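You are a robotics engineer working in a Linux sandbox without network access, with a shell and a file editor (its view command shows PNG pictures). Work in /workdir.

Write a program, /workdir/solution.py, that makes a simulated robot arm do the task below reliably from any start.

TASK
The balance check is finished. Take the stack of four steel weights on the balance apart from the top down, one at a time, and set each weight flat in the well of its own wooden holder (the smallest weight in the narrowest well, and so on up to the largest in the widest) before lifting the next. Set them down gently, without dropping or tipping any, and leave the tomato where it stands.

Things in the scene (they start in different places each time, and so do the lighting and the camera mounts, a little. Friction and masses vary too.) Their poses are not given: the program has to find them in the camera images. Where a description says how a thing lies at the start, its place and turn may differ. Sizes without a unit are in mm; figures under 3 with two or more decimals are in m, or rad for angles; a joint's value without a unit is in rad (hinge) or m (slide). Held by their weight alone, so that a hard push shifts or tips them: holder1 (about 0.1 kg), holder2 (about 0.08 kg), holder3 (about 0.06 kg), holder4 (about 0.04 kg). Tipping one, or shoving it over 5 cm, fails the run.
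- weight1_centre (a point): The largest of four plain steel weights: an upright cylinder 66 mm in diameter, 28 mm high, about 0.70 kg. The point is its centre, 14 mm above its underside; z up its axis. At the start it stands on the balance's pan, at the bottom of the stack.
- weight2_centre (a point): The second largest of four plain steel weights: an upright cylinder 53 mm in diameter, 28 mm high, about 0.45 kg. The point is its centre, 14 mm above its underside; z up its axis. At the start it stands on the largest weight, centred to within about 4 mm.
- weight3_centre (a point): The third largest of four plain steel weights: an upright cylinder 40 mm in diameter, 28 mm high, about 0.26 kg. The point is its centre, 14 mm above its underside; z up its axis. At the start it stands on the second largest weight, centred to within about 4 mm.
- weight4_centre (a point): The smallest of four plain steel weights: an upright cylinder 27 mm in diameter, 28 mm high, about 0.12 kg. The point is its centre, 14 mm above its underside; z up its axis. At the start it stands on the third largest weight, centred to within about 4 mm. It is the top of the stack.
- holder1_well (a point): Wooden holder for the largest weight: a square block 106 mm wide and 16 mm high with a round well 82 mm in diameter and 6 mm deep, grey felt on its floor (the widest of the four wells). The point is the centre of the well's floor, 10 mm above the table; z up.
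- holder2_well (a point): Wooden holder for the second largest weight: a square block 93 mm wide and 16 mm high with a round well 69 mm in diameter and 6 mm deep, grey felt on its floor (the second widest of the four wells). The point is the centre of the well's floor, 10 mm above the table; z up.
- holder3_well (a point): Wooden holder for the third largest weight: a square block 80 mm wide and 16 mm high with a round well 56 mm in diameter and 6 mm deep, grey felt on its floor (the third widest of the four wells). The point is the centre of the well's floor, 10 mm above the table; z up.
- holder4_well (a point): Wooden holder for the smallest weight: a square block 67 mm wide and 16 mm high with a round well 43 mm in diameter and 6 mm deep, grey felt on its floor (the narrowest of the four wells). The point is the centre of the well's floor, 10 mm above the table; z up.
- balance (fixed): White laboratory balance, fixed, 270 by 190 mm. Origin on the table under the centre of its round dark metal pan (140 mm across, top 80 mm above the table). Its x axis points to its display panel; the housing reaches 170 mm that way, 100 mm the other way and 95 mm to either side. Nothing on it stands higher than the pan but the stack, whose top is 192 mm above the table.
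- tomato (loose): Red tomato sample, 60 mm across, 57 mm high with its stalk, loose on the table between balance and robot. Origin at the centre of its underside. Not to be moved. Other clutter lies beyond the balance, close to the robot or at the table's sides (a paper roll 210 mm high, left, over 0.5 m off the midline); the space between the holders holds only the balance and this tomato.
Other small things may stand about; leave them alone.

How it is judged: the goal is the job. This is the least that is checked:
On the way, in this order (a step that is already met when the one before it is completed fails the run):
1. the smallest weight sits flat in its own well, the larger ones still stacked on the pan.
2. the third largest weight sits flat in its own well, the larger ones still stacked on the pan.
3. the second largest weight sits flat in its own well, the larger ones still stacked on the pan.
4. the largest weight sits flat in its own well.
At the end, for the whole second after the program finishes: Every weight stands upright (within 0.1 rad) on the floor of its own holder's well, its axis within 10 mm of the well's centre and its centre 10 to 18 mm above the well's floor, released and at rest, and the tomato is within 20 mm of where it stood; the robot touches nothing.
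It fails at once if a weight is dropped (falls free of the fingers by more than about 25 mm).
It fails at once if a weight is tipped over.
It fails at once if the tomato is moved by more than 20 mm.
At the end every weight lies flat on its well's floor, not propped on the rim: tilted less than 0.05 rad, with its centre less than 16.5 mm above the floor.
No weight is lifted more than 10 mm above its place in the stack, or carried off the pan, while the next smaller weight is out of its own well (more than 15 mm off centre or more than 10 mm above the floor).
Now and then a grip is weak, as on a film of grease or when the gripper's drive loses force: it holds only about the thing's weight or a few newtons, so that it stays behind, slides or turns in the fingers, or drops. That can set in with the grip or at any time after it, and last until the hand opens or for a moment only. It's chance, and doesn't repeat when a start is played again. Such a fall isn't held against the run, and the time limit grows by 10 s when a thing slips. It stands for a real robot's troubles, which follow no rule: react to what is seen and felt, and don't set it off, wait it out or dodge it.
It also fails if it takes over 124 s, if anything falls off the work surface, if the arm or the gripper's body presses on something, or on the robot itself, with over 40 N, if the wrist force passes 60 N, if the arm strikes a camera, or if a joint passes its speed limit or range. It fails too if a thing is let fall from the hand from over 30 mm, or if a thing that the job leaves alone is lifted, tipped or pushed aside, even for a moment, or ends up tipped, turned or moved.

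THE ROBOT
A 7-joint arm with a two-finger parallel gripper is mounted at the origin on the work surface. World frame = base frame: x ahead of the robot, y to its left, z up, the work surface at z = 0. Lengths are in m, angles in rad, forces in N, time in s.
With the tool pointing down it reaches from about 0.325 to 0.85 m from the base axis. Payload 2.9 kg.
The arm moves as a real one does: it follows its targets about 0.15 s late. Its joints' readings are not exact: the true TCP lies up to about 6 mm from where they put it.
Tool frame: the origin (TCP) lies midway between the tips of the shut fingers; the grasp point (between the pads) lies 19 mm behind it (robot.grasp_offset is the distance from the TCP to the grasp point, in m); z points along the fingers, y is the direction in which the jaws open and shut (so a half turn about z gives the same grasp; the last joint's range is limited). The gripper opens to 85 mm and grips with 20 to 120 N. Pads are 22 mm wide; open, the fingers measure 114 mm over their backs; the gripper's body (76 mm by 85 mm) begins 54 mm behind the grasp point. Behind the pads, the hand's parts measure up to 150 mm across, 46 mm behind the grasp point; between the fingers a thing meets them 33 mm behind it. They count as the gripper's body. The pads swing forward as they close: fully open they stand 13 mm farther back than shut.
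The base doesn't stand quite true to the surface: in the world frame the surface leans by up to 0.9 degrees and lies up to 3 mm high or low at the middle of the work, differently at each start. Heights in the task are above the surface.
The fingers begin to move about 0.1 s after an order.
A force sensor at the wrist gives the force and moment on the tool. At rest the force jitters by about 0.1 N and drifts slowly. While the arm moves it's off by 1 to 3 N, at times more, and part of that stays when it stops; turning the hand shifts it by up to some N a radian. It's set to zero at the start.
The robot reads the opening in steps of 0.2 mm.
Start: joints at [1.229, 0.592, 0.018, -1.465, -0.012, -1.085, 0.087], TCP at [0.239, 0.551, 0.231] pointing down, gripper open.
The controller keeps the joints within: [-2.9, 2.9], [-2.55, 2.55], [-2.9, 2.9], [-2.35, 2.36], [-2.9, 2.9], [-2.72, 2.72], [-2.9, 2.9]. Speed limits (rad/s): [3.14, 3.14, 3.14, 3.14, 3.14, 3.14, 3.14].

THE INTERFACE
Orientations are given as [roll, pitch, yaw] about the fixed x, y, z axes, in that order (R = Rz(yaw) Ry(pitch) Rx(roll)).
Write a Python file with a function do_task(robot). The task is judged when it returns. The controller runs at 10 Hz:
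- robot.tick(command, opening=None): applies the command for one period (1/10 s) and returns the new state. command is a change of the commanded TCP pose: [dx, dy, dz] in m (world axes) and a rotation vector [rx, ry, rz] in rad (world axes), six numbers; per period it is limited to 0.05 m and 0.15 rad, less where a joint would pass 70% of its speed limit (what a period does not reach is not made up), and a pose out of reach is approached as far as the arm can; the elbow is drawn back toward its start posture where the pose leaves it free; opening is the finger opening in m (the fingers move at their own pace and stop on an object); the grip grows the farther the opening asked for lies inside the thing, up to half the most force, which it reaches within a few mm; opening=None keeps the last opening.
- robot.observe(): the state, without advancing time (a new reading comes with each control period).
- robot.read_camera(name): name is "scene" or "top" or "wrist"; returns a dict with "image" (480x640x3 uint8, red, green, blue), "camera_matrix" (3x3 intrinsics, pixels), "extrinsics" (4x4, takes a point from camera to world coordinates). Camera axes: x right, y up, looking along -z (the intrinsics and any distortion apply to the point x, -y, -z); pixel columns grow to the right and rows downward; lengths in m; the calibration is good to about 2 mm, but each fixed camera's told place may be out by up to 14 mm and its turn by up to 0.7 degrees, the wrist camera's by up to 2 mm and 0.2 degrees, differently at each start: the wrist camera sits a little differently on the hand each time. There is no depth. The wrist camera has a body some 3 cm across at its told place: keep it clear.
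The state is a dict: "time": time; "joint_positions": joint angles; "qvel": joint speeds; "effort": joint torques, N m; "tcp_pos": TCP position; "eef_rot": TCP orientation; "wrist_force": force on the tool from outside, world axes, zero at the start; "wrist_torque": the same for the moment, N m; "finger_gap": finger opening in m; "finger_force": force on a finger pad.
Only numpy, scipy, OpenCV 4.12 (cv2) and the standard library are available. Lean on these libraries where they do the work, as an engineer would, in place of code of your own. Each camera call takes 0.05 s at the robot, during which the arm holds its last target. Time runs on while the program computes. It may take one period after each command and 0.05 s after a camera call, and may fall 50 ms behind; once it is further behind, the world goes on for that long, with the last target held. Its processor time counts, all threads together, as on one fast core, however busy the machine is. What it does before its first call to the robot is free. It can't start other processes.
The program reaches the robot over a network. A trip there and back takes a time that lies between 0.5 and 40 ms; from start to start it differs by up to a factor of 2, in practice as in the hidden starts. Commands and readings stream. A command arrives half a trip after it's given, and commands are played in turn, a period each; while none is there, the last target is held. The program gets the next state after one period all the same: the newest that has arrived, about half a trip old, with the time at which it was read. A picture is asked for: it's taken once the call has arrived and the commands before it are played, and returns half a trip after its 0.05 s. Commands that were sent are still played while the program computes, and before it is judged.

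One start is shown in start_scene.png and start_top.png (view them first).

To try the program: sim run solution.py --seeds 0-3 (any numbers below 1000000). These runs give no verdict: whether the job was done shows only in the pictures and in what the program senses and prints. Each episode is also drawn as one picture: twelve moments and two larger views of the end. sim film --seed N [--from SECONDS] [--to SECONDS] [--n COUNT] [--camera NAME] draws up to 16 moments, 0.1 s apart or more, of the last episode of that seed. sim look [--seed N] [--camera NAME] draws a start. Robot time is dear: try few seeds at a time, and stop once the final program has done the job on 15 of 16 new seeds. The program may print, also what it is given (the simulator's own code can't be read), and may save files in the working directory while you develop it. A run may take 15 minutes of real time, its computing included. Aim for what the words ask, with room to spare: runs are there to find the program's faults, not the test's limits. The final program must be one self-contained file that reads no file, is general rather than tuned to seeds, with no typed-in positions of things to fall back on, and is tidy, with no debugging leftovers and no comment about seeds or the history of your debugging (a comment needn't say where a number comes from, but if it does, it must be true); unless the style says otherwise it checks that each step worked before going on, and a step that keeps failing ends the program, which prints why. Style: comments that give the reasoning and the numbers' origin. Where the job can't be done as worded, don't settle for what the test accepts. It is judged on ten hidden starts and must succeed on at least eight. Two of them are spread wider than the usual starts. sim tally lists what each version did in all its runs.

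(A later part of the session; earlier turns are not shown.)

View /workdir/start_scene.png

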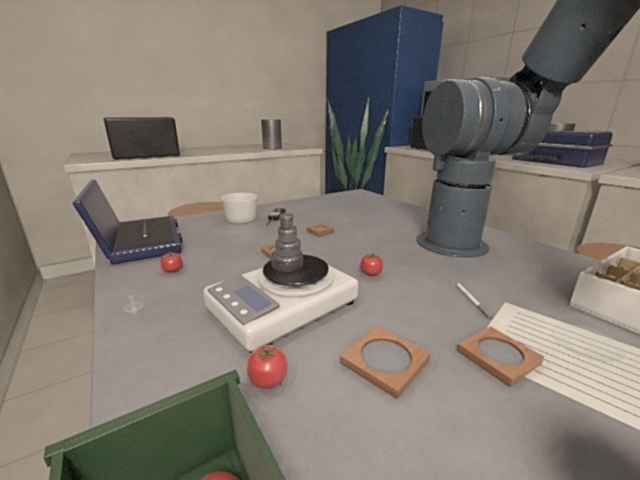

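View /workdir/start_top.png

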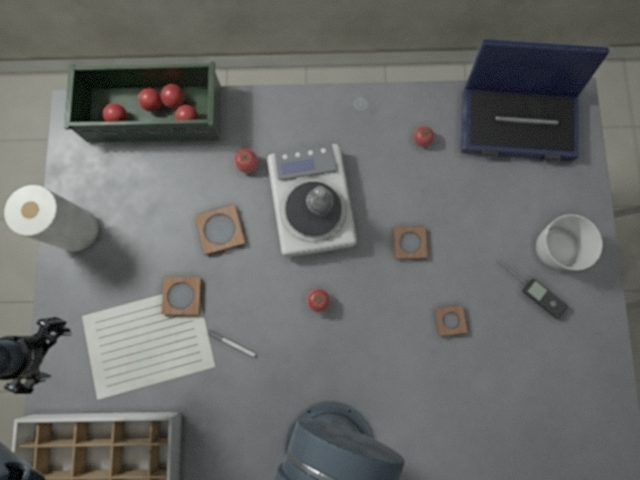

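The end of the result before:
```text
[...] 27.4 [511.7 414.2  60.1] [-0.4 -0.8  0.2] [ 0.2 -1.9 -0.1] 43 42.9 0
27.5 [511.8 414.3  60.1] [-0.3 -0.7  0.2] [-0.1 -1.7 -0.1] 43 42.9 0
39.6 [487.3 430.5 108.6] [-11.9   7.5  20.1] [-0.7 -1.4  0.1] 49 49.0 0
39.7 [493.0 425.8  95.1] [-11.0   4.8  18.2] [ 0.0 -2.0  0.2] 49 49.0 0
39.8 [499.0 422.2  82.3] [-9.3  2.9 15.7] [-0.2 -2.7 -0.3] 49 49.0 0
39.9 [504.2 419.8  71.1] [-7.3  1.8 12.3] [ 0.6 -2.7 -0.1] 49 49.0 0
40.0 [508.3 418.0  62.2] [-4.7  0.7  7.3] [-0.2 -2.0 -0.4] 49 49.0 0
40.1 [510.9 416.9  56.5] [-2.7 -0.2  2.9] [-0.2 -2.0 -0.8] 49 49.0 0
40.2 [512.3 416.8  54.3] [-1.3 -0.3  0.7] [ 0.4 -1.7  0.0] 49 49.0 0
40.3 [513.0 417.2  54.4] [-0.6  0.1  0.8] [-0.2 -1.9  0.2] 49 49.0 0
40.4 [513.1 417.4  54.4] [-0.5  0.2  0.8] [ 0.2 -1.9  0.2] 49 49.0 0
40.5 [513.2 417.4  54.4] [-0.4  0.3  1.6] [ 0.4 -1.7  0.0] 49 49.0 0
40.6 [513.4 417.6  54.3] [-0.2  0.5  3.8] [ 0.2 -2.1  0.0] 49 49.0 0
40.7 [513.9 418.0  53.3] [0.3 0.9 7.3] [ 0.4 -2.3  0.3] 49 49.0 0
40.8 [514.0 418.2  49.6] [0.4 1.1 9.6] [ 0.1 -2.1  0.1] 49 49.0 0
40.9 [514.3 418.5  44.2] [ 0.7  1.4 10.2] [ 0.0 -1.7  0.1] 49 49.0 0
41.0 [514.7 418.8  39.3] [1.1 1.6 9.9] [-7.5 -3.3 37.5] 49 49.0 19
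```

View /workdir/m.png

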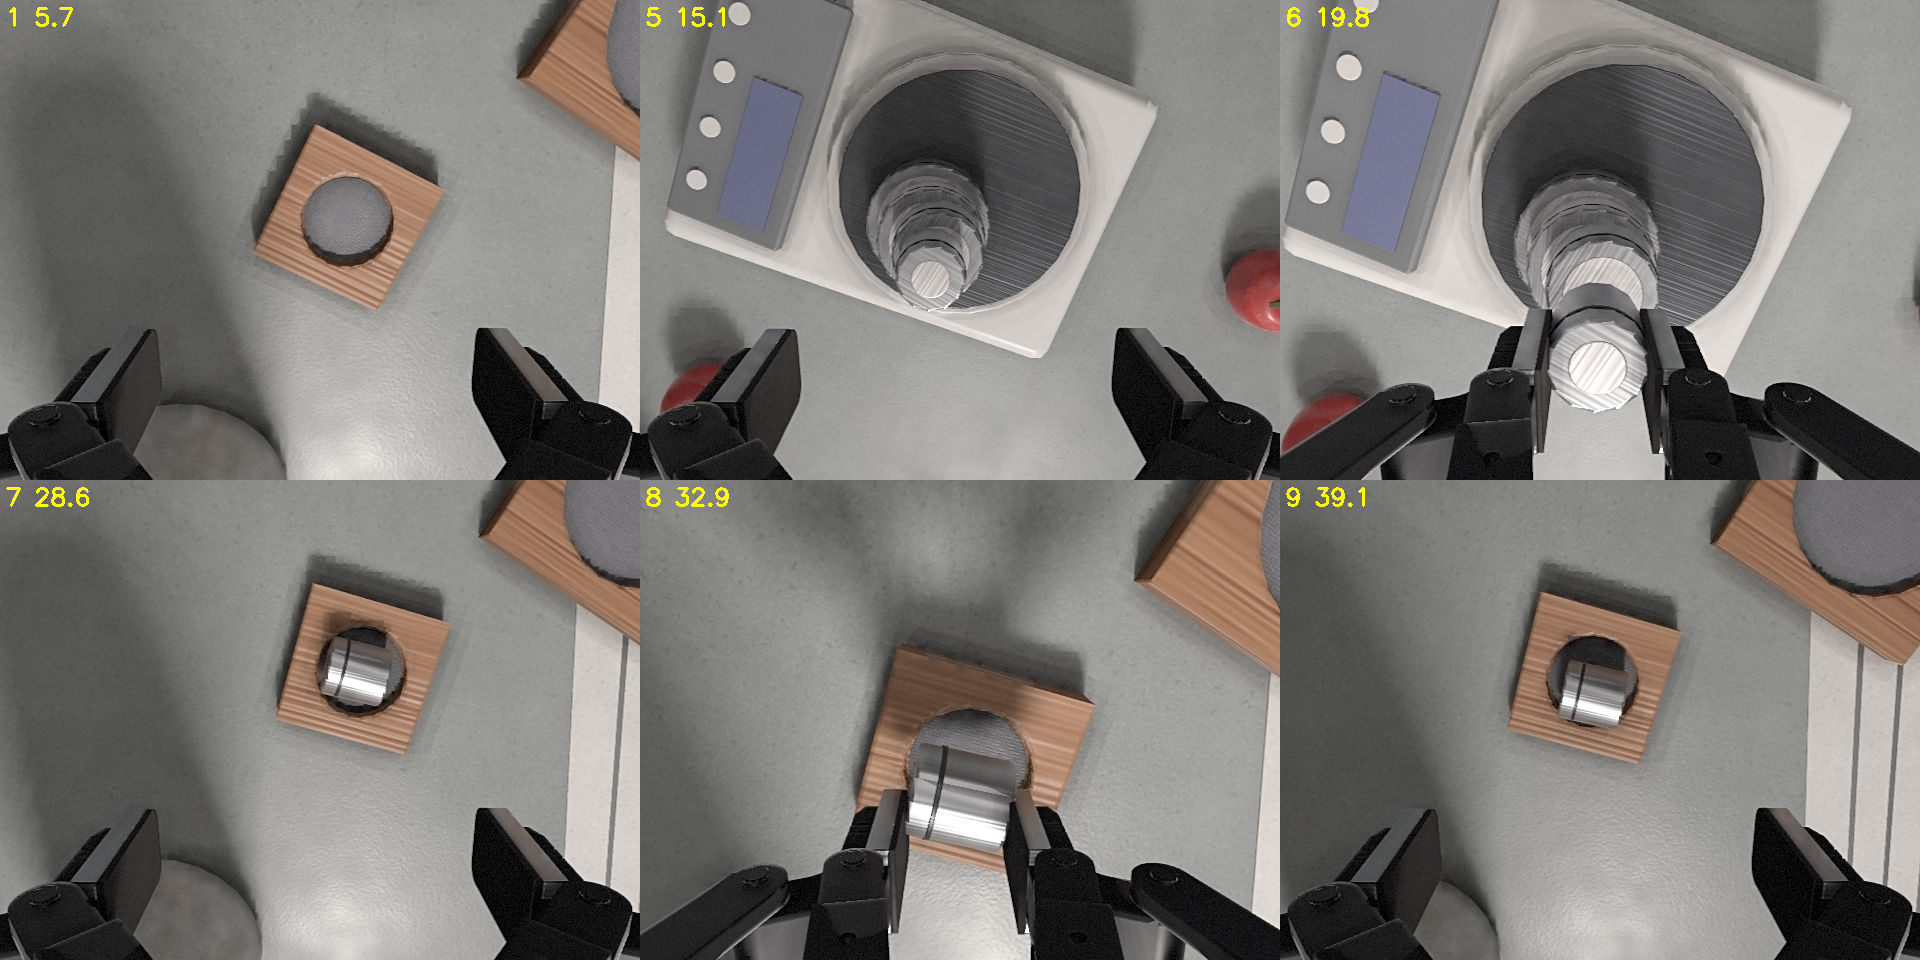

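```bash
cd /workdir; cat > t3.py <<'E'
from solution import *
import pickle,glob,t1
np.set_printoptions(precision=2,suppress=True,linewidth=150)
for f in glob.glob('d/r_*'):
    L,S,C=pickle.load(open(f,'rb'))
    for n,i,a,kw,o in C:
        if n=='measure_weight':
            v=View(S[i][2]);k=a[0];sc,t=spot_weight(v,k,a[1],a[2])
            _,r1,q1=t1.fit(S[i][2],v.grey,t,RIM_RADIUS[k],0,[.002,.001],True)
            _,r2,q2=t1.fit(S[i][2],v.grey,t,DISC_RADIUS[k],-1,[.002,.001],True)
            print(f,i,k,'%.2f'%sc,'rim-',round((DIAMETER[k]/2-r1)*1e3,2),round(q1,2),'disc',round(r2/DIAMETER[k]*2,3),round(q2,2),round((o[2]-a[1][2])*1e3,1))
E
python3 t3.py; python3 sh.py 5489 7 9 10 11 12 13 14 15 16; python3 lg.py 5489 57 66.5
```

View /workdir/m.png

```text
d/r_77382.pkl 5 0 0.65 rim- 0.76 0.99 disc 0.544 1.0 -0.4
d/r_77382.pkl 6 0 0.65 rim- 0.76 0.99 disc 0.543 0.99 -0.4
d/r_77382.pkl 7 0 0.40 rim- 0.62 0.92 disc 0.514 0.85 2.5
d/r_77382.pkl 8 0 0.35 rim- 0.87 0.92 disc 0.558 0.77 3.5
d/r_77382.pkl 9 0 0.33 rim- 1.4 0.96 disc 0.585 0.82 -2.3
d/r_5489.pkl 5 0 0.66 rim- 0.72 0.94 disc 0.535 1.0 -1.5
d/r_5489.pkl 6 0 0.67 rim- 0.73 0.95 disc 0.535 0.98 -2.1
d/r_5489.pkl 7 0 0.71 rim- 1.01 1.0 disc 0.52 1.0 -6.6
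d/r_5489.pkl 8 1 0.36 rim- 0.84 0.97 disc 0.529 0.68 -0.3
d/r_5489.pkl 9 1 0.34 rim- 1.03 0.93 disc 0.535 0.72 3.5
d/r_5489.pkl 10 1 0.39 rim- 1.13 1.0 disc 0.524 0.63 -4.8
d/r_5489.pkl 11 2 0.38 rim- 0.79 0.93 disc 0.532 0.73 -1.4
d/r_5489.pkl 12 2 0.36 rim- 0.32 0.99 disc 0.552 0.69 1.3
d/r_5489.pkl 13 2 0.40 rim- 1.21 1.0 disc 0.572 0.69 -3.9
d/r_5489.pkl 14 3 0.42 rim- 0.42 1.0 disc 0.546 0.69 1.6
d/r_5489.pkl 15 3 0.30 rim- 0.35 0.96 disc 0.534 0.7 1.0
d/r_5489.pkl 16 3 0.40 rim- 1.23 1.0 disc 0.542 0.64 -3.9
57.1 [599.2  48.9 106.6] [ 4.6  0.7 13.2] [ 0.1 -0.5  1.0] 85 84.9 0
57.2 [596.3  48.5  97.9] [ 1.8  0.3 10.5] [-0.9  0.1 -0.7] 85 84.9 0
57.3 [594.8  48.2  90.3] [0.2 0.0 7.4] [-0.9  0.8 -1.7] 85 84.9 0
57.4 [594.3  48.1  84.9] [-0.3 -0.1  4.2] [-0.7  0.4 -0.0] 85 84.9 0
57.5 [594.1  48.1  81.7] [-0.5 -0.1  1.8] [-1.1  0.2  0.1] 85 84.9 0
57.6 [594.2  48.1  80.6] [-0.4 -0.1  0.7] [-1.0 -0.2  0.2] 85 84.9 0
57.7 [594.4  48.1  80.5] [-0.2 -0.1  0.6] [-0.8 -0.2  0.3] 85 84.9 0
57.8 [594.3  48.1  80.3] [-0.3 -0.1  0.4] [-0.7  0.2  0.3] 85 84.9 0
57.9 [594.2  48.1  80.2] [-0.4 -0.1  0.2] [-0.7  0.3  0.5] 58 84.9 0
58.0 [594.1  48.0  80.0] [-0.5 -0.2  0.1] [-0.8  0.4  0.3] 58 73.9 0
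58.1 [595.5  47.6  81.1] [ 0.9 -0.6  1.1] [ 6.4 -0.2 -3.9] 58 64.2 70
58.2 [595.0  47.7  80.8] [ 0.4 -0.5  0.9] [-2.0  1.4 13.6] 58 64.2 72
58.3 [595.0  47.7  80.8] [ 0.4 -0.5  0.1] [-2.7  0.3 15.5] 58 64.2 72
58.4 [595.0  47.7  80.8] [ 0.4 -0.5 -2.1] [-3.1 -0.6 15.4] 58 64.2 72
58.5 [595.0  47.7  80.8] [ 0.4 -0.5 -6.6] [-3.3 -1.4 15.8] 58 64.2 72
58.6 [595.0  47.7  80.8] [  0.4  -0.5 -11.7] [-3.5 -0.2 12.6] 58 64.2 72
58.7 [593.0  48.1  81.6] [ -1.6  -0.1 -15.4] [-0.2 -1.1 -6.7] 58 64.2 70
58.8 [590.6  48.1  87.5] [ -4.0  -0.1 -11.7] [-0.1  0.3 -5.5] 58 64.2 70
58.9 [590.9  47.6  93.9] [-3.7 -0.6 -6.1] [-0.2 -0.1 -6.1] 58 64.2 70
59.0 [591.0  47.3  97.5] [-3.6 -0.9 -2.4] [-1.6 -0.0 -5.5] 58 64.2 70
59.1 [592.5  47.4  99.0] [-2.1 -0.8 -0.9] [-0.7 -0.6 -5.8] 58 64.2 70
59.2 [593.1  48.3  99.1] [-1.5  0.1 -0.8] [-0.5  0.4 -6.1] 58 64.2 70
59.3 [593.4  48.2  99.3] [-1.2 -0.0 -0.6] [-1.0 -0.1 -5.7] 58 64.2 70
59.4 [593.6  47.8  99.4] [-1.0 -0.4 -0.5] [-0.7 -0.1 -5.8] 58 64.2 70
59.5 [593.6  48.0  99.4] [-0.9 -0.2 -0.5] [-0.8 -0.3 -6.1] 58 64.2 70
59.6 [593.6  48.1  99.5] [-1.0 -0.1 -0.5] [-0.8 -0.1 -6.2] 58 64.2 70
59.7 [594.2  48.2 100.6] [0.3 2.7 0.7] [-1.0  0.2 -6.1] 58 64.2 70
59.8 [594.5  47.1 101.0] [2.8 9.5 1.0] [-1.0  0.7 -6.4] 58 64.2 70
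59.9 [595.3  42.1 102.1] [ 7.9 20.3  2.1] [ 0.3  0.7 -5.8] 58 64.2 70
60.0 [590.1  29.9 102.2] [ 8.3 29.3  2.2] [-1.7  1.5 -5.6] 58 64.2 70
60.1 [584.1  11.4 100.9] [ 8.7 34.6  0.8] [-1.6  0.7 -7.5] 58 64.2 70
60.2 [578.7 -10.4 101.1] [ 9.7 36.7  1.0] [-1.4 -0.2 -5.8] 58 64.2 70
60.3 [572.9 -34.6 101.6] [10.2 36.3  1.5] [-0.0  0.1 -6.6] 58 64.2 70
60.4 [566.5 -59.2 101.8] [10.3 35.5  1.7] [-1.5 -0.6 -8.7] 58 64.2 70
60.5 [560.3 -83.1 101.9] [10.4 35.4  1.8] [-1.7 -0.9 -6.3] 58 64.2 70
60.6 [ 553.9 -106.9  101.9] [10.4 35.4  1.8] [-2.2 -0.1 -6.1] 58 64.2 70
60.7 [ 547.3 -131.0  102.0] [10.3 35.1  1.9] [-1.6  1.0 -5.1] 58 64.2 70
60.8 [ 540.6 -155.3  102.1] [ 9.9 34.7  2.0] [-1.8 -0.3 -4.3] 58 64.2 70
60.9 [ 533.0 -179.6  102.1] [ 8.1 32.1  4.1] [-0.6  0.7 -5.8] 58 64.2 70
61.0 [ 524.8 -202.5  102.1] [ 4.4 25.9 11.4] [-0.8 -0.8 -6.6] 58 64.2 70
61.1 [ 518.6 -222.5  101.0] [ 0.8 15.5 25.1] [-1.9 -0.1 -3.6] 58 64.2 70
61.2 [ 516.3 -235.7   90.4] [-0.6  5.9 32.7] [-3.2 -1.5 -4.2] 58 64.2 70
61.3 [ 516.1 -240.4   70.4] [-0.7  1.7 28.6] [ 0.5 -1.9 -6.0] 58 64.2 70
61.4 [ 515.4 -241.1   49.6] [-1.3  1.0 16.0] [-0.7  1.0 -8.0] 58 64.2 70
61.5 [ 515.2 -240.9   36.1] [-1.5  1.1  5.2] [-1.3 -0.4 -7.8] 58 64.2 70
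61.6 [ 516.1 -241.5   31.3] [-0.7  0.6  0.5] [-1.2 -0.1 -6.7] 58 64.2 70
61.7 [ 517.5 -242.0   31.5] [0.8 0.1 0.7] [-0.4 -0.6 -5.5] 58 64.2 70
61.8 [ 517.5 -242.0   31.2] [0.8 0.1 0.4] [-1.0  0.0 -6.3] 58 64.2 70
61.9 [ 517.8 -242.1   31.5] [ 1.1 -0.1  0.7] [-0.6 -0.1 -5.5] 58 64.2 70
62.0 [ 517.6 -241.3   31.1] [0.9 0.8 0.3] [-0.8 -0.1 -5.9] 58 64.2 70
62.1 [ 517.8 -241.2   31.3] [1.0 0.9 0.4] [-0.2 -0.0 -5.9] 58 64.2 70
62.2 [ 516.7 -242.6   31.5] [-0.1 -0.5  0.7] [-0.7 -0.5 -6.2] 58 64.2 70
62.3 [ 516.3 -243.1   31.7] [-0.4 -1.0  1.2] [-0.9  0.0 -5.7] 58 64.2 70
62.4 [ 516.0 -243.3   31.7] [-0.7 -1.2  2.4] [-0.7 -0.0 -6.0] 58 64.2 70
62.5 [ 515.7 -243.6   30.8] [-1.0 -1.5  3.7] [-0.9 -0.1 -5.6] 58 64.2 70
62.6 [ 515.7 -243.8   28.5] [-1.0 -1.7  4.0] [-0.9 -0.0 -6.1] 58 64.2 70
62.7 [ 515.2 -243.4   25.7] [-1.6 -1.4  3.4] [-1.2 -0.5 -6.2] 58 64.2 70
62.8 [ 515.5 -242.4   23.1] [-1.2 -0.4  1.9] [-0.9  0.3 -6.6] 58 64.2 70
62.9 [ 515.4 -242.0   21.4] [-1.3  0.1  0.6] [-0.8 -0.1 -5.9] 58 64.2 70
63.0 [ 515.4 -242.0   20.9] [-1.3  0.1  0.0] [-0.7 -0.2 -6.0] 58 64.2 70
63.1 [ 515.5 -241.9   20.9] [-1.2  0.1  0.1] [-0.6 -0.2 -5.8] 58 64.2 70
63.2 [ 515.4 -241.9   20.9] [-1.3  0.2  0.1] [-0.8 -0.0 -6.1] 58 64.2 70
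63.3 [ 515.4 -241.9   21.0] [-1.3  0.2  0.1] [-0.4 -0.1 -5.9] 58 64.2 70
63.4 [ 515.4 -241.9   21.0] [-1.3  0.2  0.2] [-1.6  0.1 -6.0] 58 64.2 70
63.5 [ 516.7 -242.4   21.5] [-0.0 -0.3  0.7] [-0.8 -0.5 -5.7] 58 64.2 70
63.6 [ 516.7 -242.4   21.5] [-0.0 -0.3  1.7] [-1.1  0.1 -5.6] 58 64.2 70
63.7 [ 516.2 -242.2   20.6] [-0.5 -0.1  1.8] [-0.5 -0.2 -5.4] 58 64.2 70
63.8 [ 515.7 -242.0   19.2] [-1.1  0.1  1.3] [-0.7  0.7 -5.8] 58 64.2 70
63.9 [ 516.2 -242.2   18.2] [-0.5 -0.1  1.4] [-0.4  0.0 -5.7] 58 64.2 70
64.0 [ 515.9 -242.1   17.3] [-0.8 -0.0  1.4] [-0.5  0.3 -5.9] 58 64.2 70
64.1 [ 516.0 -242.1   16.4] [-0.7 -0.1  1.6] [-0.9  0.2 -5.3] 58 64.2 70
64.2 [ 515.9 -242.1   15.4] [-0.8 -0.0  1.6] [-0.7 -0.4 -5.8] 58 64.2 70
64.3 [ 515.9 -242.1   14.4] [-0.9  0.0  1.6] [-1.0 -0.1 -5.8] 58 64.2 70
64.4 [ 516.4 -242.2   13.5] [-0.4 -0.2  1.7] [-1.3 -0.1 -5.5] 58 64.2 70
64.5 [ 517.0 -242.5   12.8] [ 0.2 -0.4  1.9] [-0.4 -0.3 -5.7] 58 64.2 70
64.6 [ 516.9 -242.5   12.0] [ 0.2 -0.5  2.2] [-0.5  0.2 -1.9] 58 64.2 70
64.7 [ 517.0 -242.7   11.9] [ 0.3 -0.6  3.1] [-3.0  4.4 16.3] 58 64.2 72
64.8 [ 517.0 -242.7   11.9] [ 0.3 -0.6  1.6] [-3.9  6.2 25.1] 58 64.2 73
64.9 [ 517.0 -242.7   11.9] [ 0.3 -0.6  1.6] [-3.7  5.6 23.7] 82 64.2 73
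65.0 [ 515.8 -242.3   10.2] [-0.9 -0.2 -0.1] [-1.9  0.1 -0.9] 82 75.6 0
65.1 [ 517.1 -242.6   11.3] [ 0.4 -0.5  1.0] [-0.2 -0.2  0.5] 82 82.0 0
65.2 [ 516.5 -242.6   10.8] [-0.2 -0.6  0.5] [-0.7 -0.2 -0.3] 82 82.0 0
65.3 [ 516.7 -242.3   10.9] [-0.0 -0.3 -0.9] [-0.3  0.1 -0.0] 82 82.0 0
65.4 [ 516.7 -242.3   11.0] [ 0.0 -0.2 -5.3] [-0.3 -0.1  0.2] 82 82.0 0
65.5 [ 516.1 -242.9   11.0] [ -0.6  -0.8 -14.1] [-1.0 -0.3 -0.3] 82 82.0 0
65.6 [ 514.2 -241.6   14.5] [ -2.5   0.5 -21.0] [ 0.2  0.5 -0.6] 82 82.0 0
65.7 [ 515.0 -241.8   26.5] [ -1.7   0.3 -17.9] [0.4 0.4 0.3] 82 82.0 0
65.8 [ 517.6 -243.0   40.0] [ 0.9 -0.9 -8.9] [-0.8  0.3  0.5] 82 82.0 0
65.9 [ 518.3 -243.1   48.3] [ 1.5 -1.1 -2.0] [-0.6 -0.6  0.3] 82 82.0 0
66.0 [ 517.5 -242.7   50.9] [ 0.8 -0.6  0.5] [-0.7 -0.5  0.5] 82 82.0 0
66.1 [ 516.5 -242.3   50.6] [-0.2 -0.2  0.2] [-1.3 -0.5 -0.2] 82 82.0 0
66.2 [ 516.5 -242.3   50.8] [-0.2 -0.2  0.5] [-0.5 -0.4  0.3] 82 82.0 0
66.3 [ 516.2 -242.1   50.7] [-0.5 -0.1 -2.9] [-0.5 -0.1  0.2] 85 82.0 0
66.4 [ 514.8 -241.5   51.1] [ -1.6   0.6 -12.3] [ 0.1  0.3 -0.2] 85 84.9 0
```

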